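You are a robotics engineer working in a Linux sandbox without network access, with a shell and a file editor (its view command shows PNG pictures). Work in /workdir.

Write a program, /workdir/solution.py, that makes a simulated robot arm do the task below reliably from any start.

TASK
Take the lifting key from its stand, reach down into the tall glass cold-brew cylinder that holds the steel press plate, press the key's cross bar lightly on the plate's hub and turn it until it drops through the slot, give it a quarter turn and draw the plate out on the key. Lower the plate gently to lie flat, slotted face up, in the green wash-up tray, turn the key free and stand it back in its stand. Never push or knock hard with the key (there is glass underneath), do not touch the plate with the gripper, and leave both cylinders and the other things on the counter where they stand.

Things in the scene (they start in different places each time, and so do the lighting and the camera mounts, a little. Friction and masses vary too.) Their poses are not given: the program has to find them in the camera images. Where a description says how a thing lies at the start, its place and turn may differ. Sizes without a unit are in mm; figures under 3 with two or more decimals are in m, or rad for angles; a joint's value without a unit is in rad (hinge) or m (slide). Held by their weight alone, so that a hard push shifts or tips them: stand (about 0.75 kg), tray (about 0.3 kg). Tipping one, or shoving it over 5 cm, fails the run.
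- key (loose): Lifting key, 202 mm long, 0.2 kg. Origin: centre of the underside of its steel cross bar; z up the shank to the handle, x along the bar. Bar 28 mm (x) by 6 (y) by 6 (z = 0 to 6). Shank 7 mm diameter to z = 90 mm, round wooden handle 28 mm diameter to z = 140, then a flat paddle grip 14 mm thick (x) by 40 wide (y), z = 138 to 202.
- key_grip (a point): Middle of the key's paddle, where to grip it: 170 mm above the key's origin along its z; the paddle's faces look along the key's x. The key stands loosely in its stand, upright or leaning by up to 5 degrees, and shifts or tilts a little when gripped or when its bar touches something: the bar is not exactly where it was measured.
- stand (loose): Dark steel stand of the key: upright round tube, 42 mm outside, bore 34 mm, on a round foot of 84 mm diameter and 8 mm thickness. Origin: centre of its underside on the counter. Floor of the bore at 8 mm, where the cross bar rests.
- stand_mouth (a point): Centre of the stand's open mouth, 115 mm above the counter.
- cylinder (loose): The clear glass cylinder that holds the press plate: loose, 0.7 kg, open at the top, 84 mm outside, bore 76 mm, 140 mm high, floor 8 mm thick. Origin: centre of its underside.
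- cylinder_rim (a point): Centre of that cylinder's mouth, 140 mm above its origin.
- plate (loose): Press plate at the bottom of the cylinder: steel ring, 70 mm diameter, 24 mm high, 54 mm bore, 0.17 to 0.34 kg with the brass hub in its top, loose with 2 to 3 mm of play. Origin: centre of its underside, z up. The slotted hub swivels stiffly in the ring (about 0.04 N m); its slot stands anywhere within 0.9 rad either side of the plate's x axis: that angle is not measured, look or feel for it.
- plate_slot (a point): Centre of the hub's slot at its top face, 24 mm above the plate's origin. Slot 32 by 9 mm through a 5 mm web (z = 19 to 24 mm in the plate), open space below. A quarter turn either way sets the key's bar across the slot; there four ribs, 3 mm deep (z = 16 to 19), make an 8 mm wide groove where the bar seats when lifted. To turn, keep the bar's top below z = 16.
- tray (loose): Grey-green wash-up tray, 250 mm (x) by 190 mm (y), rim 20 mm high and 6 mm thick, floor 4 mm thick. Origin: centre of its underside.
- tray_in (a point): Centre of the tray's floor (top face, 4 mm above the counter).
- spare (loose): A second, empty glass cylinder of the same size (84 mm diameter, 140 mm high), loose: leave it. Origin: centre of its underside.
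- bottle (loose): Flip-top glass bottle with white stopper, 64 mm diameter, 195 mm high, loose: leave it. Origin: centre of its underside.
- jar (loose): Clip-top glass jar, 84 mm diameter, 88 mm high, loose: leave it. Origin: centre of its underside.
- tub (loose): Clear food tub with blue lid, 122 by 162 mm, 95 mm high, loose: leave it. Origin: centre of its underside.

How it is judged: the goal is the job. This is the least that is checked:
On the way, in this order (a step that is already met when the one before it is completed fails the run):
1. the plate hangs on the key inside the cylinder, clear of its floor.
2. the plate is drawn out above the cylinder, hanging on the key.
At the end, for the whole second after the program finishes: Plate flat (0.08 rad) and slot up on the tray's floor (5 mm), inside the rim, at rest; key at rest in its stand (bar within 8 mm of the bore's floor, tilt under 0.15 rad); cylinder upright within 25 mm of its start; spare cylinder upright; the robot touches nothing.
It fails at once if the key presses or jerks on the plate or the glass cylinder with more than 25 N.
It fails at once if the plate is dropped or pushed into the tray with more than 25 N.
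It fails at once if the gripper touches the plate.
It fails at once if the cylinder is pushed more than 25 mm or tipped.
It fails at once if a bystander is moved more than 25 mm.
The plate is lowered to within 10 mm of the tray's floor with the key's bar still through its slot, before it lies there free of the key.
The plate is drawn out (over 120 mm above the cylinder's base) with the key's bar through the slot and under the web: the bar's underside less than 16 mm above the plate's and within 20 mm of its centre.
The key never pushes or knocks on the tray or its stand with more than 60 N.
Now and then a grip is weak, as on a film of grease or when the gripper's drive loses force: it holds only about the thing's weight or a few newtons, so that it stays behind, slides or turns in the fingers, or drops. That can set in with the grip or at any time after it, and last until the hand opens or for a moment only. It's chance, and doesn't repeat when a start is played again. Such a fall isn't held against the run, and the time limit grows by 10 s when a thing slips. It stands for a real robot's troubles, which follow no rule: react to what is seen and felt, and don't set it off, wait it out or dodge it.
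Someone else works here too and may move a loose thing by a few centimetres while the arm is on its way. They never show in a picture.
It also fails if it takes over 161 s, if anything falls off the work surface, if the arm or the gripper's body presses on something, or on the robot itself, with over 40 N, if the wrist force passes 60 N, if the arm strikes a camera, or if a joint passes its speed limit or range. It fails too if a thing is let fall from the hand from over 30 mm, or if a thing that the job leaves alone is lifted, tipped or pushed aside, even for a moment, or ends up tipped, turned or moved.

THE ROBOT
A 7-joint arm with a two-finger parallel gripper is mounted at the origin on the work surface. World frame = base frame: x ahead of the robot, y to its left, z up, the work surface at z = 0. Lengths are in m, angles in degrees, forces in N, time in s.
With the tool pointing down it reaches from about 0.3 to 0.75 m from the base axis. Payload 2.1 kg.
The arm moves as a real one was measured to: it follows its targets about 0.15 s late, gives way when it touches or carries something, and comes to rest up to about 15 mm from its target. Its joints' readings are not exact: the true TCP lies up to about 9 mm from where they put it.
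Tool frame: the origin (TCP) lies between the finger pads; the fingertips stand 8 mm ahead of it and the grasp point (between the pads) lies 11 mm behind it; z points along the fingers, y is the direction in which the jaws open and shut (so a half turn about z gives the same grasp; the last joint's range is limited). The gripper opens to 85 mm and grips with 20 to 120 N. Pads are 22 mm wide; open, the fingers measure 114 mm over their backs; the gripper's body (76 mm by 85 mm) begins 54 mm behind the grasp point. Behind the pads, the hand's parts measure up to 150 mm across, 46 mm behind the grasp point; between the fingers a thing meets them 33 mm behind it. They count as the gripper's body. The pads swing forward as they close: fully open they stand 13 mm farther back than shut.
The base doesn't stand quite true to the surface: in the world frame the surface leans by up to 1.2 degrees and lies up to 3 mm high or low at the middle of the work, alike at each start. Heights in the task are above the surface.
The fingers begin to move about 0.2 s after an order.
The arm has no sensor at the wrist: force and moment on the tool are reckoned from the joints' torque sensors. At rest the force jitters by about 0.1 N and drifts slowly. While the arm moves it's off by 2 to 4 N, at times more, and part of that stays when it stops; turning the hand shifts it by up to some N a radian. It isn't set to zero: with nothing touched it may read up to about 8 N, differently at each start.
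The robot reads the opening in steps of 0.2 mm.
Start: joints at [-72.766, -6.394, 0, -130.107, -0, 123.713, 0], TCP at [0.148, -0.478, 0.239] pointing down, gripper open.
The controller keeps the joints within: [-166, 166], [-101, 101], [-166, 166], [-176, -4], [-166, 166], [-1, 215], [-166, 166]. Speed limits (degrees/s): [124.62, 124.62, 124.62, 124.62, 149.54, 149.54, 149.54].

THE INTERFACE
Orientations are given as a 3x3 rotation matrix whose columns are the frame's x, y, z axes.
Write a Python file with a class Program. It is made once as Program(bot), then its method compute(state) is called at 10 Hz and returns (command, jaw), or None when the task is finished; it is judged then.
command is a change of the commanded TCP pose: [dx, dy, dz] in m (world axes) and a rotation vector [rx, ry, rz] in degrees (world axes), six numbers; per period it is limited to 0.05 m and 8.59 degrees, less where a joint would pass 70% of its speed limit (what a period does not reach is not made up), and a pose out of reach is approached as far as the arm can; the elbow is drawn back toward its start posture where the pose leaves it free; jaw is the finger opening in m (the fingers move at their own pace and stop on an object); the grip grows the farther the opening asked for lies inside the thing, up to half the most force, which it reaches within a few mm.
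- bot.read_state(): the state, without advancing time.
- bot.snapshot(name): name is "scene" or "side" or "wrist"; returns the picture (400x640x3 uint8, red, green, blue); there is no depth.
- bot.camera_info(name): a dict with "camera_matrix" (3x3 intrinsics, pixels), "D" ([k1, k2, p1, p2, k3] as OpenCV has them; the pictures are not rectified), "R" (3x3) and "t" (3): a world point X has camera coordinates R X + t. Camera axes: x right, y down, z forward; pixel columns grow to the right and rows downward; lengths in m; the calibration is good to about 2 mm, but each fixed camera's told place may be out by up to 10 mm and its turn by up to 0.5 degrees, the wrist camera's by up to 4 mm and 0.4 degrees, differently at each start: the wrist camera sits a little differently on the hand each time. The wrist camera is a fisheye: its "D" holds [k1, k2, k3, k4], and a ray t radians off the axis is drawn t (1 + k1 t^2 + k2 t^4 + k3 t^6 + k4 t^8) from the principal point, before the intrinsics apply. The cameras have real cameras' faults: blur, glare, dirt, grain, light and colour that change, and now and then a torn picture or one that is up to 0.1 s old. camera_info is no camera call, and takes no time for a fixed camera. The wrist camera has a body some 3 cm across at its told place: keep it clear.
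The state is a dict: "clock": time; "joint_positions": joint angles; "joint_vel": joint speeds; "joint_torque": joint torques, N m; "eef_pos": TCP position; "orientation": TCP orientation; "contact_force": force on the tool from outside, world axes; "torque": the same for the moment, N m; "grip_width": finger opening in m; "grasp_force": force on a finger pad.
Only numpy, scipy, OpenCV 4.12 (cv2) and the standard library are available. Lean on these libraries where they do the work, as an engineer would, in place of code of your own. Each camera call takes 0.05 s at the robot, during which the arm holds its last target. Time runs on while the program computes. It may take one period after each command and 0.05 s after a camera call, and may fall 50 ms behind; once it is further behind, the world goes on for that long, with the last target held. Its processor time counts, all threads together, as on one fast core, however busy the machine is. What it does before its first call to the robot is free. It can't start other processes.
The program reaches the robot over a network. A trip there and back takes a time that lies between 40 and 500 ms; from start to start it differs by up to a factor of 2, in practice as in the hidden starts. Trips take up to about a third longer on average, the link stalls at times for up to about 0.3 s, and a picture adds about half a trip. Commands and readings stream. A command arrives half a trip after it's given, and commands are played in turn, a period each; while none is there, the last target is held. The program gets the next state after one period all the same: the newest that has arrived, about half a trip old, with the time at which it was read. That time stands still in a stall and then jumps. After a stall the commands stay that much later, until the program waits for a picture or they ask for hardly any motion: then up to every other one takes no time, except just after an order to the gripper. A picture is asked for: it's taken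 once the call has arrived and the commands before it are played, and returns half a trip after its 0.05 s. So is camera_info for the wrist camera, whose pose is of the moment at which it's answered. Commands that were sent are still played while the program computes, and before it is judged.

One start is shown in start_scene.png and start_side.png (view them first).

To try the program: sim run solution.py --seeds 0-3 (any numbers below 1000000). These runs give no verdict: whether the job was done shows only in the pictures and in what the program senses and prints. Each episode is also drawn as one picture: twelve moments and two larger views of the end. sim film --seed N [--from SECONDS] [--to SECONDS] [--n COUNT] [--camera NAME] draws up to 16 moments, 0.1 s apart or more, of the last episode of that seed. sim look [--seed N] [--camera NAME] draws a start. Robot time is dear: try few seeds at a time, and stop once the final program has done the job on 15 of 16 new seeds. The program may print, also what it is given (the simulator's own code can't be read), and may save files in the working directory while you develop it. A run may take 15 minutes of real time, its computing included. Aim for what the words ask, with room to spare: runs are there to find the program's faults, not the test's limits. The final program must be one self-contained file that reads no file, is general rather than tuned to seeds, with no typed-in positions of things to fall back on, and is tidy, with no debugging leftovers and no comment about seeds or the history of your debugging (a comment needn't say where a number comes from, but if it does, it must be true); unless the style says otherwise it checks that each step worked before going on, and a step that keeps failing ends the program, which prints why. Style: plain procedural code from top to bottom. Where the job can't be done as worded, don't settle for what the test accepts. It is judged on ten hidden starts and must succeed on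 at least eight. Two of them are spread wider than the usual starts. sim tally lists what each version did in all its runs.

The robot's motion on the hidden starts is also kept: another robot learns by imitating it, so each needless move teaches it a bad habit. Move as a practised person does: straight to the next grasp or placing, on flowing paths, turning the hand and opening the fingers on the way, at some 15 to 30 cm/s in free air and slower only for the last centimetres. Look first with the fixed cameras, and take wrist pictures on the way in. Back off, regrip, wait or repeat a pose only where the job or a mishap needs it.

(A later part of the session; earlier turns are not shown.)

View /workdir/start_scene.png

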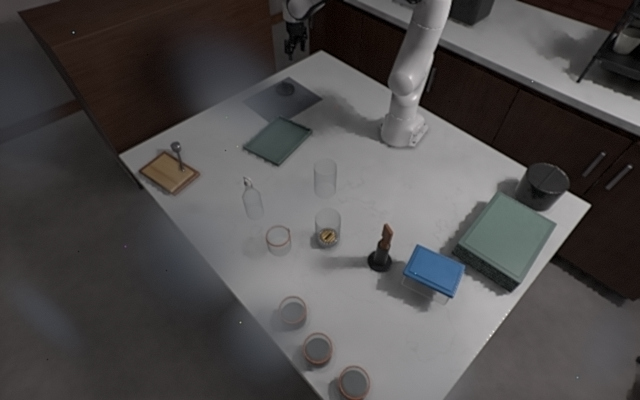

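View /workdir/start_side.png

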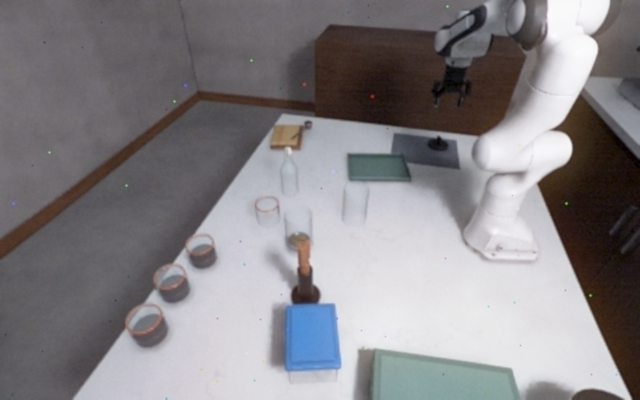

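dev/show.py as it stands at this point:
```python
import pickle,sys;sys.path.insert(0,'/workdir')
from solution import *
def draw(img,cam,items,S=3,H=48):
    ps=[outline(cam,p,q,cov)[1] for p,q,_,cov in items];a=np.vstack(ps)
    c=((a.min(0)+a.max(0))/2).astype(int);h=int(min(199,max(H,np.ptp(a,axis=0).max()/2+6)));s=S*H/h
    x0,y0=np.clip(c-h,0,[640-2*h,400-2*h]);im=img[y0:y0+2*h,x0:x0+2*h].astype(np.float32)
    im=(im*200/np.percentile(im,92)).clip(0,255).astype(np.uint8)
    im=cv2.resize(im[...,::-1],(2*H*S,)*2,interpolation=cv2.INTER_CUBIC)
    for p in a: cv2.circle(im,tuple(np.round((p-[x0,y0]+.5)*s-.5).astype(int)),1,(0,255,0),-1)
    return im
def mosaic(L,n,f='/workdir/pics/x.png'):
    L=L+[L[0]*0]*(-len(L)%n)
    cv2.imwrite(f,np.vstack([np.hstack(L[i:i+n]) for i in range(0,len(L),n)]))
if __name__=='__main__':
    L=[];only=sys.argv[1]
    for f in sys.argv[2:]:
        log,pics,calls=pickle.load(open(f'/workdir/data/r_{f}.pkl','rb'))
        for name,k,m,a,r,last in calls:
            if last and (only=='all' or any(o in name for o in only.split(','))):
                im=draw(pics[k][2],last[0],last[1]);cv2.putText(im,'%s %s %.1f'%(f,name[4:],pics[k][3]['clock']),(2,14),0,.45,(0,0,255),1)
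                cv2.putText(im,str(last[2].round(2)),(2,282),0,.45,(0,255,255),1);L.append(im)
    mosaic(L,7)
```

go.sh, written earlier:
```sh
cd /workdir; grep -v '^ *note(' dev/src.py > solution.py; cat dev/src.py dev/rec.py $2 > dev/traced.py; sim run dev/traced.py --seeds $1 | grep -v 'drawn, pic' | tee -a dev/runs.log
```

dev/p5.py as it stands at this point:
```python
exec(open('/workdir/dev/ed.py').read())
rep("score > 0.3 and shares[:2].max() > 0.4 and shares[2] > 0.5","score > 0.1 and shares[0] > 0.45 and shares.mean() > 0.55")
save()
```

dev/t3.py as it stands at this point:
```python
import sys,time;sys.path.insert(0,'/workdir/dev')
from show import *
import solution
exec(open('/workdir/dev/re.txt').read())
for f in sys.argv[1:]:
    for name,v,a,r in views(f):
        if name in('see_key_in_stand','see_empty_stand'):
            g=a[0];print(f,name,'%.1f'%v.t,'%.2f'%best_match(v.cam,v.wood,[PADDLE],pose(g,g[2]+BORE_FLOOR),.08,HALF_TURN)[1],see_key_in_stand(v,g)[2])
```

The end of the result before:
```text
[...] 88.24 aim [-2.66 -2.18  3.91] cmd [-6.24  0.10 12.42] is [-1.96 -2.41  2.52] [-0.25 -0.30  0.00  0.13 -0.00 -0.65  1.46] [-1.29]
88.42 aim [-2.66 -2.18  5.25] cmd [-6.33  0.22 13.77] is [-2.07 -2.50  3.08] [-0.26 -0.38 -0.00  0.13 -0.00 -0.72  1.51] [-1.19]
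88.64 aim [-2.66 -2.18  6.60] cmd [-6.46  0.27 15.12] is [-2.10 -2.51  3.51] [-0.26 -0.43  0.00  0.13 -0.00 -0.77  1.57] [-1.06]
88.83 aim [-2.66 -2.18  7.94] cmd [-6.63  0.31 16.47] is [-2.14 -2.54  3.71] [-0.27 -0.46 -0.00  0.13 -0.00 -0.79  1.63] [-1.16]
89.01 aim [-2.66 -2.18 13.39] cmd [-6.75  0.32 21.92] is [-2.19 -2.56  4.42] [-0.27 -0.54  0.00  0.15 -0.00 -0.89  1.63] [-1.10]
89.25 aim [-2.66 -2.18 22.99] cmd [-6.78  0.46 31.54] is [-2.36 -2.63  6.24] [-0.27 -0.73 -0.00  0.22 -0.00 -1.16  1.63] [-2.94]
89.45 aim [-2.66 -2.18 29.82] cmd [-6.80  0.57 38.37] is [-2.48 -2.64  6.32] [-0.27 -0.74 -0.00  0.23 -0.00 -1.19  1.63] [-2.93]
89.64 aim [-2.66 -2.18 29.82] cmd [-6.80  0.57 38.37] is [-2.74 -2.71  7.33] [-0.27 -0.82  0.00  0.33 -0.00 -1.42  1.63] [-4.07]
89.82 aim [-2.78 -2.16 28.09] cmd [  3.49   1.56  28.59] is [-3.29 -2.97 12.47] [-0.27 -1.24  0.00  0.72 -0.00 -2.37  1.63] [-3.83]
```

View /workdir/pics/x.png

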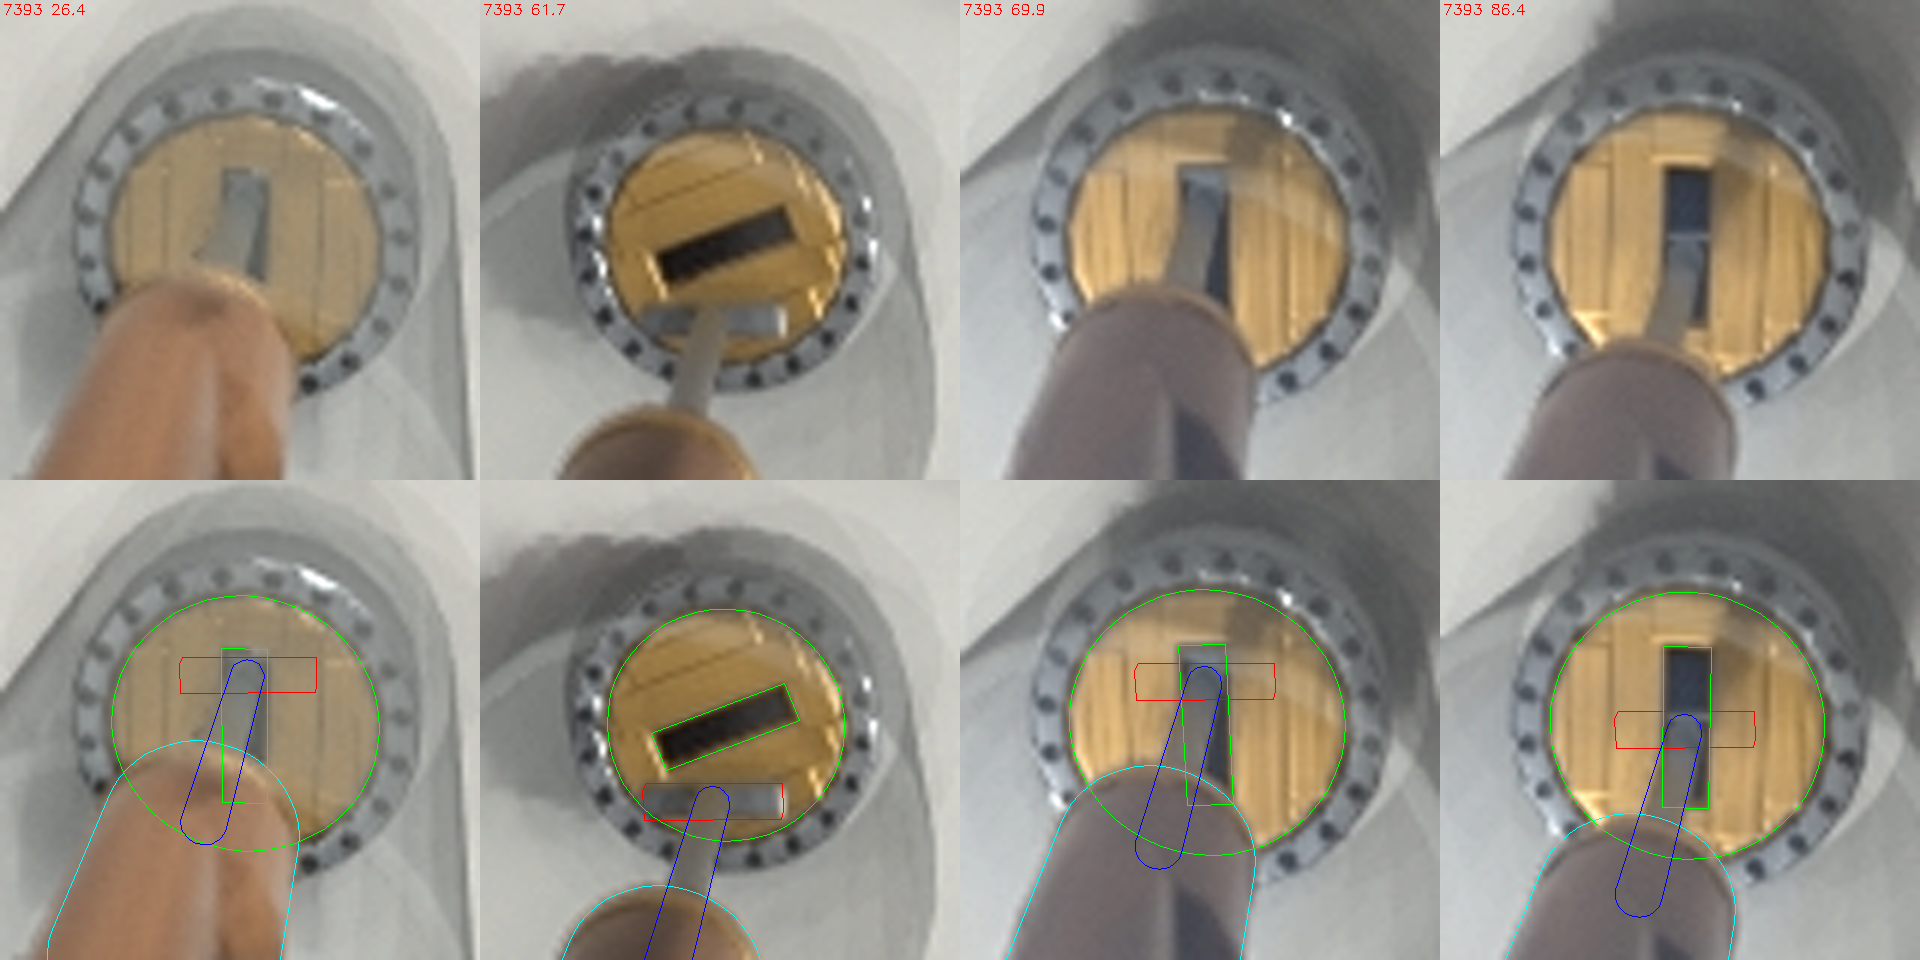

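```bash
cd /workdir && cat > dev/t12.py <<'E'
import sys,time;sys.path.insert(0,'/workdir/dev')
from show import *
exec(open('/workdir/dev/re.txt').read())
np.set_printoptions(precision=2,suppress=True,linewidth=200)
for f in sys.argv[1:]:
    seen=set()
    for name,v,a,r in views(f):
        if name=='see_hub' and len(a)==3 and a[2]==0.01 and v.t not in seen:
            seen.add(v.t);key=v.covers[1][1];hub=a[0];bar=len(v.covers)==4
            g=above(key,HANG,hub[3]) if not bar else hub
            h,ok=see_hub(v,g,.03);u=along(h[3]);u=u*np.sign(u@along(key[3]+QUARTER)+bar*1e3)
            x,sh=fit(v.cam,lambda x:[(P,x,m,v.covers) for P,m in((HUB,v.yellow),(SLOT,-v.yellow))],h,[.005,.005,.002 if not bar else .01,.1,.2,.2],(3,2,2))
            _,s0=fit(v.cam,lambda x:[(P,np.r_[x,h[4:]],m,v.covers) for P,m in((HUB,v.yellow),(SLOT,-v.yellow))],h[:4],[.005,.005,.0001,.1],(2,))
            print(f,'%.1f'%v.t,'FREE' if bar else 'hook',ok,s0,'off %.1f'%((h-g)[:2]@u*1e3),'dz %.1f'%((x-h)[2]*1e3),'tilt %.2f %.2f'%((x-h)[4:]@np.array([-u[1],u[0]]),(x-h)[4:]@u),sh)
E
for f in "7393 7394 7396 7398" "26189 26190 26194 26195" "32577 32579 32578 32581" "405 406 408 415 12398 5644 21261 26698"; do OMP_NUM_THREADS=1 python3 dev/t12.py $f > /tmp/oc_${f:0:4} & done; wait; cat /tmp/oc_* | sort -k3,3 -k4,4
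```

```text
26698 70.3 FREE False [0.52 0.28] off -0.8 dz 6.7 tilt 0.54 0.11 [0.95 0.4 ]
32578 81.2 FREE False [0.47 0.5 ] off -4.5 dz 2.7 tilt -0.53 -0.00 [0.97 0.86]
12398 56.0 FREE True [1. 1.] off -0.2 dz 4.9 tilt -0.01 0.01 [1. 1.]
21261 54.1 FREE True [1. 1.] off 0.8 dz 1.8 tilt -0.00 -0.01 [1. 1.]
26189 89.0 FREE True [1. 1.] off -1.2 dz 0.5 tilt 0.03 0.02 [1. 1.]
26190 75.1 FREE True [1. 1.] off -0.6 dz 2.1 tilt 0.02 0.00 [1. 1.]
26194 86.0 FREE True [1.   0.96] off 0.4 dz 1.1 tilt -0.02 -0.01 [1.   0.96]
32577 69.3 FREE True [1. 1.] off -1.2 dz 0.9 tilt 0.07 0.01 [1.   0.94]
32581 89.9 FREE True [1.   0.61] off -0.9 dz 6.7 tilt 0.04 -0.03 [1.   0.67]
405 49.6 FREE True [1. 1.] off -0.2 dz 4.0 tilt -0.00 -0.02 [1. 1.]
406 49.0 FREE True [1.   0.74] off -1.2 dz 2.7 tilt 0.03 -0.04 [1.   0.82]
408 51.4 FREE True [1. 1.] off -0.5 dz 2.2 tilt 0.01 0.01 [1. 1.]
415 45.5 FREE True [1.   0.96] off -0.0 dz 1.2 tilt 0.03 0.01 [1.   0.96]
7393 41.7 FREE True [1.   0.92] off 0.5 dz 3.0 tilt 0.02 0.01 [1.   0.88]
7394 46.1 FREE True [1. 1.] off -1.2 dz 1.3 tilt 0.02 0.01 [1. 1.]
7396 46.3 FREE True [1.   0.96] off -0.5 dz -1.0 tilt 0.02 -0.03 [1. 1.]
7398 49.4 FREE True [1. 1.] off 0.3 dz 1.6 tilt -0.02 0.01 [1.   0.95]
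26189 48.2 hook False [0.46 1.  ] off 14.5 dz 0.2 tilt 0.26 -0.00 [0.51 1.  ]
26189 56.5 hook False [0.44 1.  ] off 14.7 dz 0.1 tilt 0.20 -0.03 [0.44 1.  ]
26189 64.4 hook False [0.44 1.  ] off 14.6 dz 0.2 tilt 0.21 -0.04 [0.44 1.  ]
26190 42.2 hook False [0.46 0.5 ] off 15.3 dz 0.1 tilt 0.24 -0.00 [0.54 0.67]
26190 49.7 hook False [0.46 1.  ] off 15.8 dz 0.1 tilt 0.20 -0.03 [0.47 1.  ]
26194 44.4 hook False [0.42 0.67] off 14.9 dz 0.1 tilt 0.24 -0.02 [0.48 0.67]
26194 52.6 hook False [0.39 0.  ] off 14.7 dz 0.2 tilt 0.22 -0.02 [0.43 1.  ]
26194 62.0 hook False [0.59 0.72] off 8.4 dz -0.7 tilt 0.43 0.03 [0.98 0.68]
26195 45.0 hook False [0.38 0.8 ] off 13.3 dz 0.2 tilt 0.17 -0.08 [0.46 0.8 ]
26195 55.2 hook False [0.42 1.  ] off 13.2 dz 0.2 tilt 0.17 -0.09 [0.45 1.  ]
26195 64.9 hook False [0.43 1.  ] off 14.0 dz 0.1 tilt 0.15 -0.06 [0.47 1.  ]
26195 74.8 hook False [0.4 1. ] off 13.6 dz 0.2 tilt 0.15 -0.05 [0.45 1.  ]
32577 45.3 hook False [0.4 1. ] off 15.6 dz 0.2 tilt 0.21 -0.04 [0.4 1. ]
32578 43.5 hook False [0.56 0.9 ] off 13.4 dz 0.2 tilt 0.30 -0.05 [0.6 1. ]
32578 53.5 hook False [0.47 0.88] off 14.8 dz 0.1 tilt 0.15 -0.05 [0.53 0.86]
32581 46.2 hook False [0.42 0.83] off 12.4 dz 0.1 tilt 0.20 -0.10 [0.52 0.86]
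32581 56.1 hook False [0.38 1.  ] off 12.3 dz 0.1 tilt 0.19 -0.08 [0.49 1.  ]
7393 82.9 hook False [0.7  0.88] off -5.1 dz -0.6 tilt 0.27 -0.14 [0.98 0.93]
7393 90.6 hook False [0.67 0.88] off -4.0 dz -0.8 tilt 0.28 -0.15 [0.97 0.97]
12398 41.4 hook True [1. 1.] off 0.5 dz 1.1 tilt -0.03 -0.02 [1.   0.96]
21261 30.5 hook True [0.91 1.  ] off 2.8 dz -0.2 tilt 0.12 0.12 [1. 1.]
21261 38.3 hook True [1. 1.] off -0.6 dz -0.0 tilt 0.00 0.01 [1. 1.]
26189 33.7 hook True [1. 1.] off -0.5 dz -0.0 tilt -0.01 0.04 [1. 1.]
26189 72.4 hook True [1. 1.] off -2.1 dz 0.2 tilt -0.00 0.02 [1. 1.]
26190 28.8 hook True [1. 1.] off 0.7 dz 0.2 tilt -0.04 -0.03 [1. 1.]
26190 57.3 hook True [1.   0.95] off -1.6 dz 0.5 tilt -0.04 -0.04 [1.   0.96]
26194 29.8 hook True [1. 1.] off -0.2 dz 0.4 tilt -0.03 -0.02 [1.   0.96]
26194 71.1 hook True [1. 1.] off -2.3 dz 0.4 tilt 0.00 0.01 [1. 1.]
26195 32.1 hook True [1.  0.9] off -0.9 dz 1.6 tilt -0.09 -0.04 [1.  0.9]
26698 54.6 hook True [1.   0.96] off 0.3 dz 1.1 tilt -0.06 -0.04 [1. 1.]
32577 31.3 hook True [1.   0.96] off 0.6 dz 0.1 tilt -0.04 0.01 [1.   0.96]
32577 53.5 hook True [1.   0.92] off -1.6 dz 0.2 tilt -0.02 -0.00 [1.   0.92]
32578 30.6 hook True [1.   0.96] off 0.6 dz 0.7 tilt 0.02 0.01 [1.   0.96]
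32578 62.8 hook True [1. 1.] off -2.3 dz 0.8 tilt -0.00 0.00 [1. 1.]
32579 30.3 hook True [1. 1.] off -0.7 dz 0.4 tilt -0.06 -0.03 [1.   0.96]
32579 51.9 hook True [0.8  0.92] off 4.5 dz 0.2 tilt 0.22 0.00 [1. 1.]
32581 33.1 hook True [1.   0.97] off -1.4 dz 1.6 tilt -0.05 -0.04 [1.   0.97]
32581 66.0 hook True [0.78 0.82] off 1.1 dz 1.1 tilt 0.23 -0.06 [1.   0.91]
32581 74.1 hook True [1.   0.89] off -2.6 dz 1.5 tilt -0.08 -0.05 [1.   0.93]
405 33.3 hook True [1.   0.95] off -0.4 dz 1.0 tilt -0.05 -0.02 [1.   0.95]
406 32.2 hook True [1. 1.] off -1.0 dz 1.2 tilt -0.06 -0.04 [1.   0.96]
408 34.4 hook True [0.97 0.92] off -0.0 dz 0.5 tilt -0.09 -0.03 [1.   0.92]
415 31.7 hook True [1. 1.] off -0.4 dz 0.7 tilt 0.02 -0.03 [1. 1.]
5644 31.3 hook True [1. 1.] off 2.7 dz 0.7 tilt 0.10 0.05 [1. 1.]
5644 41.3 hook True [0.9  0.95] off -0.0 dz 0.5 tilt -0.09 -0.03 [1.  0.9]
7393 106.3 hook True [0.79 0.9 ] off -2.4 dz -0.6 tilt 0.20 -0.15 [1.   0.93]
7393 31.9 hook True [1.   0.92] off -0.2 dz 0.5 tilt -0.08 -0.04 [1.   0.92]
7393 73.6 hook True [0.73 0.96] off 3.8 dz -0.2 tilt 0.30 0.06 [1.   0.96]
7393 98.3 hook True [0.68 0.87] off -2.6 dz -0.7 tilt 0.25 -0.14 [1.   0.97]
7394 30.3 hook True [1.   0.96] off 0.8 dz 0.8 tilt 0.02 0.01 [1.   0.96]
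7396 30.3 hook True [1.   0.96] off -0.9 dz -0.7 tilt 0.05 -0.00 [1.   0.93]
7398 33.1 hook True [1.   0.96] off 0.2 dz 1.1 tilt -0.02 0.01 [1.   0.96]
```

```bash
cd /workdir && cat -n dev/src.py | sed -n 1,620p
```

```bash
cd /workdir && cat -n dev/src.py | sed -n 620,1250p
```

```bash
cd /workdir && cat dev/go.sh dev/ed.py dev/t12.py dev/inj.py dev/inj2.py dev/scen.json; sim tally | tail -30
```

```text
     1	"""Draw the press plate out of the cold-brew cylinder with the lifting key and lay it in the tray.
     2	
     3	A pose is six numbers: position, turn about z, lean about x and y (m, rad). Arm moves are given as
     4	poses of the key; with the hand empty, of a key imagined in the grip. Steps that move the arm are
     5	generators: they yield one command per period and are sent the next state.
     6	"""
     7	from contextlib import suppress
     8	from types import SimpleNamespace
     9	
    10	import cv2
    11	import numpy as np
    12	from scipy.optimize import least_squares
    13	from scipy.spatial.transform import Rotation as Rot
    14	
    15	
    16	class Failed(Exception):
    17	    """A step keeps failing; the text says which."""
    18	
    19	
    20	class Mishap(Exception):
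    21	    """A step went wrong; the job takes up again from how things stand."""
    22	
    23	
    24	class Blocked(Mishap):
    25	    """A move has met more force than it should."""
    26	
    27	
    28	class Unseen(Mishap):
    29	    """The wrist camera does not show what was looked for."""
    30	
    31	
    32	# ---------------------------------------------------------------- geometry
    33	
    34	UP = np.array([0.0, 0.0, 1.0])
    35	QUARTER = np.pi / 2
    36	GRIP_HEIGHT = 0.178     # on the paddle; leaves room between its top and the palm
    37	CARRY_HEIGHT = 0.225    # of the bar; a hanging plate clears the bottle
    38	HUB_TOP = 0.024         # above the plate's underside
    39	HANG = 0.011            # the hub's top above the bar's underside when the plate hangs
    40	MOUTH = 0.115
    41	BORE_FLOOR = 0.008
    42	TRAY_FLOOR = 0.004
    43	PLATE_WEIGHT = (1.7, 3.3)    # N, least and most
    44	ASKEW = 0.35            # the bar lands this far turned from the slot
    45	# The key's frame in the tool's frame when it is gripped as planned.
    46	HAND = np.array([[0, 1, 0, 0], [1, 0, 0, 0], [0, 0, -1, GRIP_HEIGHT - 0.011], [0, 0, 0, 1.0]])
    47	
    48	
    49	def ring(radius, *heights):
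    50	    a = np.linspace(0, 2 * np.pi, 48, endpoint=False)
    51	    return np.vstack([np.c_[radius * np.cos(a), radius * np.sin(a), np.full(len(a), z)] for z in heights])
    52	
    53	
    54	def block(dx, dy, *heights):
    55	    return np.array([[x * dx / 2, y * dy / 2, z] for x in (-1, 1) for y in (-1, 1) for z in heights])
    56	
    57	
    58	# Convex parts as clouds of corner points.
    59	BAR = block(0.028, 0.006, 0, 0.006) + [0, 0.0005, 0]    # as it shows, with the side toward the camera in shade
    60	SHANK = ring(0.0035, 0.006, 0.090)
    61	HANDLE = np.vstack([ring(0.0147, 0.095), ring(0.014, 0.140)])    # as its ferrule shows in pictures
    62	ROUNDING = np.vstack([ring(0.003 * np.cos(a), 0.003 * np.sin(a))[::6] for a in np.radians([-90, -45, 0, 45, 90])])
    63	PADDLE = (block(0.008, 0.034, 0.141, 0.199)[:, None] + ROUNDING).reshape(-1, 3)
    64	FOOT = ring(0.042, 0, BORE_FLOOR)
    65	TUBE = ring(0.021, BORE_FLOOR, MOUTH)
    66	HUB = ring(0.0266, 0)    # the brass as it shows inside its dark seam
    67	SLOT = block(0.032, 0.009, 0)
    68	SLOT_LINES = np.array([[[x, y, 0] for x in range(-15, 16)] for y in (-8, -2, 2, 8)]) / 1000    # beside and in the slot
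    69	TRAY = block(0.250, 0.190, 0, 0.020)
    70	NEAR_FINGER = block(0.030, 0.022, GRIP_HEIGHT - 0.019, 0.25) + [-0.022, 0, 0]
    71	OPEN_HAND = [block(0.03, 0.03, 0.168, 0.26) + [x, 0, 0] for x in (-0.05, 0.05)] + [block(0.16, 0.03, 0.205, 0.26) + [0, 0.012, 0]]
    72	GRIPPER = block(0.16, 0.06, GRIP_HEIGHT - 0.019, 0.26) + [0, 0.01, 0]
    73	
    74	
    75	def pose(xy, z, yaw=0.0, lean=(0.0, 0.0)):
    76	    return np.r_[xy[:2], z, yaw, lean]
    77	
    78	
    79	def matrix(p):
    80	    T = np.eye(4)
    81	    T[:3, :3] = cv2.Rodrigues(np.array([p[4], p[5], 0.0]))[0] @ cv2.Rodrigues(p[3] * UP)[0]
    82	    T[:3, 3] = p[:3]
    83	    return T
    84	
    85	
    86	def nearest(angle, to, period=np.pi):
    87	    return to + (angle - to + period / 2) % period - period / 2
    88	
    89	
    90	def pose_of(T, near_yaw):
    91	    lean = Rot.align_vectors([T[:3, 2]], [UP])[0]
    92	    yaw = (lean.inv() * Rot.from_matrix(T[:3, :3])).as_rotvec()[2]
    93	    return np.r_[T[:3, 3], nearest(yaw, near_yaw, 2 * np.pi), lean.as_rotvec()[:2]]
    94	
    95	
    96	def place(points, p):
    97	    return points @ matrix(p)[:3, :3].T + p[:3]
    98	
    99	
   100	def twist(to, start):
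   101	    return np.r_[to[:3, 3] - start[:3, 3], Rot.from_matrix(to[:3, :3] @ start[:3, :3].T).as_rotvec()]
   102	
   103	
   104	def above(p, height, yaw):
   105	    """The pose at this height on p's own axis."""
   106	    return np.r_[place(height * UP, p), yaw, p[4:]]
   107	
   108	
   109	def along(yaw):
   110	    return np.array([np.cos(yaw), np.sin(yaw)])
   111	
   112	
   113	def distance(a, b):
   114	    return np.linalg.norm(a[:2] - b[:2])
   115	
   116	
   117	# ---------------------------------------------------------------- pictures
   118	
   119	def project(cam, points):
   120	    """Pixels of points. Fixed cameras' pictures are undistorted beforehand."""
   121	    p = points.reshape(-1, 3) @ cam["R"].T + cam["t"]
   122	    flat = p[:, :2] / np.maximum(p[:, 2:], 1e-3)
   123	    K = cam["camera_matrix"]
   124	    if len(cam["D"]) == 4 and len(flat):
   125	        pixels = cv2.fisheye.distortPoints(flat[None], K, cam["D"])
   126	    else:
   127	        pixels = flat * np.diag(K)[:2] + K[:2, 2]
   128	    return pixels.reshape(points.shape[:-1] + (2,))
   129	
   130	
   131	def sample(image, pixels):
   132	    return cv2.remap(image, pixels.astype(np.float32), None, cv2.INTER_LINEAR, borderMode=cv2.BORDER_REPLICATE)
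   133	
   134	
   135	def level_grid(centre, half, cell):
   136	    n = round(half / cell)
   137	    return np.dstack([*np.mgrid[-n:n + 1, -n:n + 1] * cell, np.zeros((2 * n + 1,) * 2)]) + centre
   138	
   139	
   140	def develop(image, cam, counter):
   141	    """Colour maps of a picture, balanced so that the counter, seen at the given points, is white."""
   142	    image = image.astype(np.float32)
   143	    patch = sample(image, project(cam, counter)).reshape(-1, 3)
   144	    light = patch.sum(axis=1)
   145	    low, high = np.percentile(light, [60, 90])
   146	    image = image / np.maximum(np.median(patch[(light >= low) & (light <= high)], axis=0), 1)
   147	    image = cv2.GaussianBlur(image, (0, 0), 0.6)
   148	    r, g, b = cv2.split(image)
   149	    grey, warm = (r + g + b) / 3, r - (g + b) / 2
   150	    r2, g2, b2 = cv2.split(cv2.GaussianBlur(image, (0, 0), 0.6) / (3 * grey + 0.15)[..., None])
   151	    red, yellow = r2 - g2, np.minimum(r2, g2) - b2
   152	
   153	    def ramp(value, low, high):
   154	        return np.clip((value - low) / (high - low), 0, 1)
   155	
   156	    return SimpleNamespace(
   157	        cam=cam, grey=grey, warm=warm, wooden=warm - grey / 4, yellow=(r + g) / 2 - b, shade=-grey,
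   158	        colour=cv2.merge([grey, 2 * warm]),
   159	        dark=ramp(np.maximum(np.maximum(r, g), b), 0.7, 0.4),
   160	        wood=ramp(red, 0.015, 0.07) * ramp(red - yellow, -0.06, -0.02),
   161	        brass=ramp(yellow, 0.005, 0.06) * ramp(red - yellow, 0.03, 0.0),
   162	        green=ramp(-red, 0.01, 0.04) * ramp(g2 - b2, -0.04, -0.01) * ramp(g, 0.85, 0.7))
   163	
   164	
   165	def hull(cam, part, p):
   166	    pixels = project(cam, place(part, p)).astype(np.float32)
   167	    order = cv2.convexHull(pixels, returnPoints=False)[:, 0]
   168	    return part[order], pixels[order]
   169	
   170	
   171	def blank_hand(view):
   172	    """Take the hand out of the tint maps: it is dark like the stand and, under flare, as red as the wood."""
   173	    for part in OPEN_HAND:
   174	        for tint in (view.wood, view.dark):
   175	            cv2.fillConvexPoly(tint, hull(view.hand_cam, part, np.zeros(6))[1].astype(np.int32), 0)
   176	
   177	
   178	def outline(cam, part, p, covers):
   179	    """Uncovered points of a part's silhouette (in its own frame), their pixels and outward normals."""
   180	    corners, pixels = (np.vstack([a, a[:1]]) for a in hull(cam, part, p))
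   181	    run = np.r_[0, np.cumsum(np.linalg.norm(np.diff(pixels, axis=0), axis=1))]
   182	    at = np.arange(0.5, run[-1], max(1.5, run[-1] / 150))
   183	    points, ahead = (np.column_stack([np.interp(at + d, run, c) for c in corners.T]) for d in (0, 0.1))
   184	    pixels = project(cam, place(points, p))
   185	    heading = project(cam, place(ahead, p)) - pixels
   186	    normals = heading[:, ::-1] * [1, -1] / (np.linalg.norm(heading, axis=1, keepdims=True) + 1e-9)
   187	    free = np.all((pixels > 5) & (pixels < [635, 395]), axis=1)
   188	    for cover in covers:
   189	        shape = hull(cam, *cover)[1]
   190	        free &= [cv2.pointPolygonTest(shape, tuple(spot), True) < -1.5 for spot in pixels]
   191	    return points[free], pixels[free], normals[free]
   192	
   193	
   194	def find_edges(image, pixels, normals, reach):
   195	    """Where the map falls (a colour map: changes) most steeply along each normal, and a weight for it."""
   196	    if len(pixels) == 0:
   197	        return pixels, np.zeros(0)
   198	    steps = np.arange(-reach - 1, reach + 1.01, 0.25)
   199	    spots = pixels[:, None] + steps[:, None] * normals[:, None]
   200	    profile = sum(sample(image, spots + k * normals[:, None, ::-1] * [1, -1]) for k in (-1, 0, 1)) / 3
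   201	    fall, steps = profile[:, :-6] - profile[:, 6:], steps[3:-3]
   202	    fall = np.linalg.norm(fall, axis=2) if fall.ndim == 3 else fall
   203	    best = np.argmax(fall * np.exp(-0.5 * (steps / reach) ** 2), axis=1)
   204	    steepest = fall[np.arange(len(best)), best]
   205	    weight = np.maximum(fall - steepest[:, None] / 2, 0) * (np.abs(steps - steps[best][:, None]) <= 1.5)
   206	    shift = (weight * steps).sum(axis=1) / (weight.sum(axis=1) + 1e-9)
   207	    return pixels + shift[:, None] * normals, np.clip(steepest / (abs(np.percentile(steepest, 60)) + 0.02), 0, 1)
   208	
   209	
   210	def fit(cam, model, start, spread, reaches):
   211	    """Fit model(x), a list of (part, pose, map, covers), to the picture's edges.
   212	
   213	    spread is how far x may be expected from start. Returns x and each part's share of matching outline."""
   214	    start, spread = np.array(start, float), np.array(spread, float)
   215	    z = np.zeros(len(start))
   216	    for reach in reaches:
   217	        found = []
   218	        for part, p, image, covers in model(start + z * spread):
   219	            points, pixels, normals = outline(cam, part, p, covers)
   220	            found.append((points, normals, *find_edges(image, pixels, normals, reach)))
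   221	        weights = np.concatenate([f[3] for f in found])
   222	
   223	        def misses(z):
   224	            return [((project(cam, place(points, item[1])) - edges) * normals).sum(axis=1)
   225	                    for item, (points, normals, edges, _) in zip(model(start + z * spread), found)]
   226	
   227	        def cost(z):
   228	            miss = np.concatenate(misses(z)) / (reach / 4)
   229	            return np.r_[np.sign(miss) * np.sqrt(np.log1p(miss ** 2)) * weights * reach / 4, z]
   230	
   231	        z = least_squares(cost, z, max_nfev=4, xtol=1e-2).x
   232	    shares = [np.sum((np.abs(m) < 1) & (f[3] > 0.3)) / max(len(m), 1) for m, f in zip(misses(z), found)]
   233	    return start + z * spread, np.array(shares)
   234	
   235	
   236	def search(cam, tint, parts, start, radius, yaws):
   237	    """Slide the parts' silhouette level over a tint map. Returns the best pose and its score for each yaw."""
   238	    middle = place(parts[0], start).mean(axis=0)
   239	    cell = np.linalg.norm(cam["R"] @ middle + cam["t"]) / cam["camera_matrix"][0, 0]
   240	    cloud = np.vstack(parts)
   241	    half = np.hypot(*cloud[:, :2].T).max() + 0.8 * np.ptp(cloud[:, 2]) + 5 * cell
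   242	    view = sample(tint, project(cam, level_grid(middle, half + radius, cell)))
   243	    lookup = project(cam, level_grid(middle, half, cell))
   244	    poses, scores = [], []
   245	    for yaw in yaws:
   246	        trial = pose(start, start[2], yaw, start[4:])
   247	        mask = np.zeros(tint.shape, np.uint8)
   248	        for part in parts:
   249	            cv2.fillConvexPoly(mask, np.round(hull(cam, part, trial)[1] * 16).astype(np.int32), 255, shift=4)
   250	        shape = sample(mask, lookup).astype(np.float32) / 255
   251	        match = cv2.matchTemplate(view, 2 * shape - cv2.dilate(shape, np.ones((9, 9))), cv2.TM_CCORR)
   252	        _, score, _, (j, i) = cv2.minMaxLoc(match)
   253	        trial[:2] += (np.array([i, j]) - (np.array(match.shape) - 1) / 2) * cell
   254	        poses.append(trial)
   255	        scores.append(score / max(shape.sum(), 1))
   256	    return poses, np.array(scores)
   257	
   258	
   259	def best_match(*args):
   260	    poses, scores = search(*args)
   261	    return poses[np.argmax(scores)], scores.max()
   262	
   263	
   264	def contrast(cam, items, poses, gap):
   265	    """For each pose, how sharply the maps change across the items' outlines."""
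   266	    poses = np.array(poses)
   267	    turns = (Rot.from_rotvec(np.c_[poses[:, 4:], 0 * poses[:, 3]]) * Rot.from_rotvec(poses[:, 3:4] * UP)).as_matrix()
   268	    total = np.zeros(len(poses))
   269	    for part, p, image, covers in items:
   270	        points, _, normals = outline(cam, part, p, covers)
   271	        if len(points):
   272	            pixels = project(cam, points @ turns.transpose(0, 2, 1) + poses[:, None, :3])
   273	            fall = sample(image, pixels - gap * normals) - sample(image, pixels + gap * normals)
   274	            total += (np.sqrt(np.linalg.norm(fall, axis=2)) if fall.ndim == 3 else fall).sum(axis=1)
   275	    return total
   276	
   277	
   278	# ---------------------------------------------------------------- finding things
   279	
   280	CELL = 0.005
   281	WORK = level_grid([0.25, 0, 0], 0.65, CELL)[110:]
   282	REACHED = (np.hypot(WORK[..., 0], WORK[..., 1]) > 0.28) & (np.hypot(WORK[..., 0], WORK[..., 1]) < 0.8)
   283	HALF_TURN = np.arange(18) * np.pi / 18
   284	
   285	
   286	def disc_mean(plan, radius):
   287	    kernel = cv2.getStructuringElement(cv2.MORPH_ELLIPSE, (2 * round(radius / CELL) + 1,) * 2)
   288	    return cv2.filter2D(plan, -1, kernel / kernel.sum())
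   289	
   290	
   291	def blobs(view, tint, height, radius):
   292	    """Plan of the counter: how much a disc at this height stands out in the tint map."""
   293	    plan = sample(tint, project(view.cam, WORK + height * UP))
   294	    return np.maximum(disc_mean(plan, radius) - disc_mean(plan, 2 * radius), 0)
   295	
   296	
   297	def peak(plan):
   298	    at = np.unravel_index(np.argmax(plan * REACHED), plan.shape)
   299	    return WORK[at], plan[at]
   300	
   301	
   302	def fixed_views(bot):
   303	    views = []
   304	    for name in ("scene", "side"):
< truncated lines 305-369 >
...):
   370	        """A key standing at foot whose paddle shows at the same spot in the picture."""
   371	        middle = place(0.17 * UP, key)
   372	        ray = middle + view.cam["R"].T @ view.cam["t"]
   373	        spots = middle + np.linspace(-0.05, 0.12, 171)[:, None] * ray / np.linalg.norm(ray)
   374	        spot = spots[np.argmax(np.linalg.norm(spots - foot, axis=1) < 0.17)]
   375	        return pose(foot, foot[2], key[3], Rot.align_vectors([spot - foot], [UP])[0].as_rotvec()[:2])
   376	
   377	    hub = pose(best_match(view.cam, view.brass, [HUB], hub, 0.06, [hub[3]])[0], hub[2], hub[3], hub[4:])
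   378	    rough = footed(best_match(view.cam, view.wood, [PADDLE], pose(hub, hub[2]), 0.11, HALF_TURN[::3])[0], hub[:3])
   379	    back = np.array([-rough[5], rough[4], 0]) / np.hypot(*rough[4:])
   380	    found = []
   381	    for foot in hub[:3] + ([-HUB_TOP * UP] if through else [0 * back, 0.016 * back, 0.032 * back]):
   382	        key = footed(rough, foot)
   383	        for radius, yaws in ((0.04, HALF_TURN[::2]), (0.012, HALF_TURN)):
   384	            key, score = best_match(view.cam, view.wood, [PADDLE, HANDLE], key, radius, yaws)
   385	            key = footed(key, foot)
   386	        key, shares = fit(view.cam, model, key, [0.005, 0.005, 0.001, 0.3, 0.1, 0.1], (7, 5, 3, 2))
   387	        found.append((shares @ [1, 1, 0.1], key, score > 0.2 and shares[0] > 0.55 and shares[1] > 0.25))
   388	    return hub, *max(found, key=lambda f: f[0])[1:]
   389	
   390	
   391	def see_empty_stand(view, guess):
   392	    def model(x):
   393	        return stand_model(view, np.r_[x[:3], 0, x[3:]], view.covers)
   394	
   395	    stand, score = best_match(view.cam, view.dark, [FOOT, TUBE], pose(guess, guess[2]), 0.08, [0])
   396	    x, _ = fit(view.cam, lambda x: model(x)[:1], np.r_[stand[:3], guess[4:]], [0.01, 0.01, 0.002, 0.001, 0.001], (5, 3))
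   397	    leans = [np.r_[x[:3], 0, guess[4:] + [u, v]] for u in np.linspace(-0.04, 0.04, 17) for v in np.linspace(-0.04, 0.04, 17)]
   398	    x[3:] = leans[np.argmax(contrast(view.cam, model(x)[1:], leans, 1))][4:]
   399	    x, shares = fit(view.cam, model, x, [0.01, 0.01, 0.002, 0.02, 0.02], (3, 2))
   400	    return np.r_[x[:3], 0, x[3:]], score > 0.15 and min(shares) > 0.5
   401	
   402	
   403	def see_hub(view, guess, radius, height_spread=0.0001, yaw_range=0.25):
   404	    """Pose of the slot's centre (x along the slot), and whether it matches the picture."""
   405	    def model(x):
   406	        return [(HUB, np.r_[x, guess[4:]], view.yellow, view.covers), (SLOT, np.r_[x, guess[4:]], -view.yellow, view.covers)]
   407	
   408	    hub, score = best_match(view.cam, view.brass, [HUB], pose(guess, guess[2]), radius, [guess[3]])
   409	    x, _ = fit(view.cam, lambda x: model(x)[:1], hub[:4], [0.005, 0.005, height_spread, 1], (4, 2))
   410	    turns = [pose(x, x[2], yaw) for yaw in guess[3] + np.arange(-yaw_range, yaw_range, 0.04)]
   411	    x[3] = max(turns, key=lambda p: sample(view.yellow, project(view.cam, place(SLOT_LINES, p))).sum(axis=1) @ [1, -1, -1, 1])[3]
   412	    x, shares = fit(view.cam, model, x, [0.005, 0.005, height_spread, 0.2], (2, 2))
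   413	    return np.r_[x, guess[4:]], score > 0.1 and shares[0] > 0.7 and shares[1] > 0.55
   414	
   415	
   416	def see_tray(view, guess):
   417	    """The tray's pose, taken to stand at the guess's height, and whether it matches the picture."""
   418	    tray, score = best_match(view.cam, view.green, [TRAY], guess, 0.07, guess[3] + np.linspace(-0.3, 0.3, 7))
   419	    x, shares = fit(view.cam, lambda x: [(TRAY, np.r_[x, 0, 0], view.shade, view.covers)], tray[:4],
   420	                    [0.02, 0.02, 0.001, 0.2], (5, 4, 3, 2))
   421	    return pose(x, guess[2], x[3]), score > 0.2 and shares[0] > 0.3
   422	
   423	
   424	def held_model(view, key, with_bar):
   425	    finger = (NEAR_FINGER, np.zeros(6))
   426	    items = [(HANDLE, key, view.colour, [(PADDLE, key), finger]), (PADDLE, key, view.colour, [(HANDLE, key), finger])]
   427	    if with_bar:
   428	        items += [(SHANK, key, view.colour, [(HANDLE, key), (BAR, key)]), (BAR, key, view.colour, [(SHANK, key)])]
   429	    return items
   430	
   431	
   432	def see_key_in_hand(view, last, with_bar, slides, swings, play):
   433	    """The key's pose in the hand's frame, and its match.
   434	
   435	    It is searched among slides along the key, swings of its handle and, by up to play, across the pads."""
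   436	    def key(x):
   437	        """x: the top of the shank, and the bar's level offset from there."""
   438	        axis = np.r_[-x[3:], np.sqrt(0.09 ** 2 - min(x[3:] @ x[3:], 0.005))] / 0.09
   439	        return np.r_[x[:3] - 0.09 * axis, 0, np.array([-axis[1], axis[0]]) / np.sinc(np.arccos(axis[2]) / np.pi)]
   440	
   441	    def best(tries, items, gap):
   442	        return tries[np.argmax(contrast(view.hand_cam, items, [key(x) for x in tries], gap))]
   443	
   444	    top = place(0.09 * UP, last)
   445	    start = np.r_[top, last[:2] - top[:2]]
   446	    spread = [0.0003 + play / 2, 0.003, 0.003 if len(slides) > 1 else 0.0007]
   447	    reach = 0.024 if len(slides) > 1 else 0.008
   448	    found = []
   449	    for slide in slides:
   450	        x = start + [0, 0, slide, 0, 0]
   451	        items = held_model(view, key(x), False)
   452	        x = best([x + [u, v, 0, 0, v * k] for u in np.arange(-play, play + 0.0005, 0.001) for v in swings for k in (0, 1)],
   453	                 [(part, p, image, covers) for part, p, _, covers in items for image in (view.warm, view.wood / 4)], 2)
   454	        x, _ = fit(view.hand_cam, lambda x: held_model(view, key(x), False), x, spread + [0.0001, 0.004], (4, 3))
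   455	        if with_bar:
   456	            x = best([x + [0, 0, 0, u, v] for u in np.arange(-4, 5) / 2000 for v in np.arange(-reach, reach, 0.0005)],
   457	                     held_model(view, key(x), True)[2:], 1)
   458	        x, shares = fit(view.hand_cam, lambda x: held_model(view, key(x), with_bar), x, spread + [0.001, 0.002], (3, 2, 2))
   459	        found.append((key(x), shares.mean() * min(1, shares[1] / 0.7, shares[-1] / 0.45)))
   460	    return max(found, key=lambda f: f[1])
   461	
   462	
   463	def see_key_unmoved(view, key):
   464	    """Whether the handle and the paddle still show where the key's pose in the hand puts them."""
   465	    def shifted(x):
   466	        """x: shift along the pads, slide along the key, and the bar's swing about the grip."""
   467	        return key + np.r_[0, x[0] + x[2], x[1], 0, x[2] / GRIP_HEIGHT, 0]
   468	
   469	    tries = [[y, z, 0] for y in np.arange(-3, 4) / 1000 for z in np.arange(-14, 15, 2) / 1000]
   470	    items = [(part, p, image, covers) for part, p, _, covers in held_model(view, key, False) for image in (view.warm, view.wood / 4)]
   471	    x = tries[np.argmax(contrast(view.hand_cam, items, [shifted(x) for x in tries], 1.5))]
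   472	    x, shares = fit(view.hand_cam, lambda x: held_model(view, shifted(x), False), x, [0.003, 0.005, 0.01], (5, 3, 2))
   473	    return np.all(np.abs([x[1], x[0] + x[2] / 2, x[0] + x[2]]) < [0.004, 0.0028, 0.006]) and shares.mean() > 0.5
   474	
   475	
   476	def see_bar(view, key):
   477	    """The key's pose in the hand's frame, swung a little about the paddle to fit its bar; and the bar's match."""
   478	    def swung(x):
   479	        return key + np.r_[x, 0, 0, x[1] / 0.15, -x[0] / 0.15]
   480	
   481	    x, shares = fit(view.hand_cam, lambda x: held_model(view, swung(x), True)[2:], [0, 0], [0.002, 0.002], (3, 2))
   482	    return swung(x), shares[1]
   483	
   484	
   485	# ---------------------------------------------------------------- the arm
   486	
   487	# Modified DH figures (a, d, alpha); the stiffness and joint friction are a fit to the arm's measured response.
   488	LINKS = [(0, 0.333, 0), (0, 0, -90), (0, 0.316, 90), (0.0825, 0, 90), (-0.0825, 0.384, -90), (0, 0, 90), (0.088, 0, 90)]
   489	JOINT_STIFFNESS = np.diag([40.0, 30, 50, 26, 36, 26, 10])
   490	TOOL_STIFFNESS = np.diag([500.0, 500, 500, 7.7, 7.7, 7.7])
   491	FRICTION = np.array([0.0, 0.86, 0.0, 0.61, 0.0, 1.04, 0.25])
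   492	# The hand's true tilt differs from the joints' reading by this; measured from wrist pictures taken at two heights.
   493	TILT_ERROR = Rot.from_rotvec([0.015, 0.018, 0]).as_matrix()
   494	FAST = 0.28
   495	OPEN = 0.075
   496	TRIM_LIMIT = np.array([0.010, 0.010, 0.006, 0.04])
   497	
   498	
   499	def tool(state):
   500	    T = np.eye(4)
   501	    T[:3, :3], T[:3, 3] = TILT_ERROR @ state["orientation"], state["eef_pos"]
   502	    return T
   503	
   504	
   505	def start_arm(bot):
   506	    asked = bot.read_state()["clock"]
   507	    lens = bot.camera_info("wrist")
   508	    state = bot.read_state()
   509	    mount = np.eye(4)
   510	    mount[:3, :3], mount[:3, 3] = lens["R"] @ state["orientation"], lens["R"] @ state["eef_pos"] + lens["t"]
   511	    return SimpleNamespace(
   512	        bot=bot, state=state, trip=state["clock"] - asked, lens=lens, mount=mount @ HAND,
   513	        sent=tool(state), aim=pose_of(tool(state) @ HAND, -np.pi), jaw=OPEN, holding=False, weak=False, measured=False, key=np.zeros(6), across=np.zeros(6),
   514	        calm=state["contact_force"][2],
   515	        drag=np.zeros(7), load=np.zeros(7), trim=np.zeros(4), past=[], heard=0.0)
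   516	
   517	
   518	def steered(arm):
   519	    """The steered frame in the tool's frame: at the bar, and ignoring a small lean of the key in the fingers."""
   520	    lean = arm.key[4] - np.clip(arm.key[4], -0.025, 0.025)
   521	    return HAND @ matrix(pose(arm.key, arm.key[2], 0, (lean, 0)))
   522	
   523	
   524	def where(arm):
   525	    return pose_of(tool(arm.state) @ steered(arm), arm.aim[3])
   526	
   527	
   528	def wrist_turned(arm, p, angle):
   529	    """The pose to which a turn of the last joint alone takes the key from p."""
   530	    held = np.linalg.inv(HAND) @ steered(arm)
   531	    return pose_of(matrix(p) @ np.linalg.inv(held) @ matrix(pose([0, 0], 0, angle)) @ held, p[3] + angle)
   532	
   533	
   534	def jacobian_and_stiffness(state):
   535	    T, axes, origins = np.eye(4), [], []
   536	    for (a, d, alpha), q in zip(LINKS, state["joint_positions"]):
   537	        T = T @ matrix([a, 0, 0, 0, np.radians(alpha), 0]) @ matrix([0, 0, d, np.radians(q), 0, 0])
   538	        axes.append(T[:3, 2])
   539	        origins.append(T[:3, 3])
   540	    J = np.vstack([np.cross(axes, state["eef_pos"] - np.array(origins)).T, np.transpose(axes)])
   541	    return J, J.T @ TOOL_STIFFNESS @ J + JOINT_STIFFNESS
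   542	
   543	
   544	def send(arm, change):
   545	    arm.past.append((arm.aim[:4], arm.trim))
   546	    arm.state = yield np.r_[change[:3], np.degrees(TILT_ERROR.T @ change[3:])], arm.jaw
   547	    if arm.holding and arm.state["grip_width"] < 0.009:
   548	        arm.holding = False
   549	        raise Mishap("the key has left the fingers")
   550	    arm.weak |= arm.holding and arm.state["grasp_force"] < 15
   551	
   552	
   553	def update_trim(arm, axes):
   554	    """Feedback in slow moves: compare the measured pose with what was aimed at a network trip ago."""
   555	    lag = round(arm.trip * 10) + 4
   556	    fresh, arm.heard = arm.state["clock"] > arm.heard, arm.state["clock"]
   557	    if fresh and len(arm.past) > lag:
   558	        aims, trims = np.array(arm.past[-lag - 4:]).transpose(1, 0, 2)
   559	        here, then = where(arm)[:4], aims[-lag - 1:-lag + 1]
   560	        behind = np.clip(here, then.min(axis=0), then.max(axis=0)) - here
   561	        slow = (np.ptp(aims[:-lag + 2], axis=0) < [0.004, 0.004, 0.008, 0.06]) & axes
   562	        arm.trim = np.clip(arm.trim + 0.35 * slow * (trims[-lag] + behind - arm.trim), -TRIM_LIMIT, TRIM_LIMIT)
   563	
   564	
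   565	def step(arm, aim, free=False, still=False):
   566	    """Command one period's move, leading the aim by what friction and load will hold the arm back.
   567	
   568	    The height is under feedback only if the key is free of contact. still: only the last joint is to move."""
   569	    update_trim(arm, [True, True, free, True])
   570	    J, K = jacobian_and_stiffness(arm.state)
   571	    back = np.linalg.inv(steered(arm))
   572	    travel = np.linalg.pinv(J) @ twist(matrix(aim) @ back, matrix(arm.aim) @ back)
   573	    if still:
   574	        travel[:6] = 0
   575	    arm.drag = np.clip(arm.drag + travel / 0.0007, -1, 1)
   576	    change = twist(matrix(aim + np.r_[arm.trim, 0, 0]) @ back, arm.sent) + J @ np.linalg.solve(K, arm.load + FRICTION * arm.drag)
   577	    change /= max(1, np.linalg.norm(change[:3]) / 0.045, np.linalg.norm(change[3:]) / 0.14)
   578	    arm.sent[:3, 3] += change[:3]
   579	    arm.sent[:3, :3] = Rot.from_rotvec(change[3:]).as_matrix() @ arm.sent[:3, :3]
   580	    arm.aim = aim
   581	    yield from send(arm, change)
   582	
   583	
   584	def hold(arm, periods):
   585	    for _ in range(periods):
   586	        yield from send(arm, np.zeros(6))
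   587	
   588	
   589	def glide(arm, *legs, blend=0.03, guard=12.0, free=False, still=False):
   590	    """Follow legs of (pose, speed) in one flowing move. A push or pull of more than guard ends it."""
   591	    scale = np.array([1, 1, 1, 0.2, 0.2, 0.2])
   592	    corners = np.array([arm.aim] + [p for p, _ in legs]) * scale
   593	    run = np.r_[0, np.cumsum(np.linalg.norm(np.diff(corners, axis=0), axis=1) + 1e-6)]
   594	    at = np.linspace(0, run[-1], 300)
   595	    window = np.minimum(blend, np.minimum(at, run[-1] - at))[:, None] * np.linspace(-1, 1, 15)
   596	    path = np.column_stack([np.interp(at[:, None] + window, run, c).mean(axis=1) for c in corners.T]) / scale
   597	    limit = np.array([speed for _, speed in legs])[np.maximum(np.searchsorted(run, at) - 1, 0)]
   598	    limit[[0, -1]] = 0
   599	    speed = np.sqrt((limit ** 2 + 2 * 0.45 * np.abs(at[:, None] - at)).min(axis=1))
   600	    time = np.r_[0, np.cumsum(2 * np.diff(at) / (speed[1:] + speed[:-1]))]
   601	    low, high = sorted([arm.calm, arm.state["contact_force"][2]])
   602	    for t in np.linspace(0, time[-1], max(3, int(np.ceil(time[-1] * 10))) + 1)[1:]:
   603	        yield from step(arm, np.array([np.interp(t, time, c) for c in path.T]), free, still)
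   604	        if not low - guard < arm.state["contact_force"][2] < high + guard:
   605	            yield from give_way(arm)
   606	            raise Blocked("something is in the way")
   607	
   608	
   609	def give_way(arm):
   610	    """Take the aim back to where the arm was held up."""
   611	    stopped = where(arm)
   612	    for aim in np.linspace(arm.aim, stopped, 3)[1:]:
   613	        yield from step(arm, aim)
   614	    yield from settle(arm)
   615	
   616	
   617	def settle(arm, played=False):
   618	    """Wait until the commands are played and the arm has come to rest."""
   619	    ready = arm.state["clock"] + (0 if played else arm.trip + 0.25)
   620	    for _ in range(25):
```

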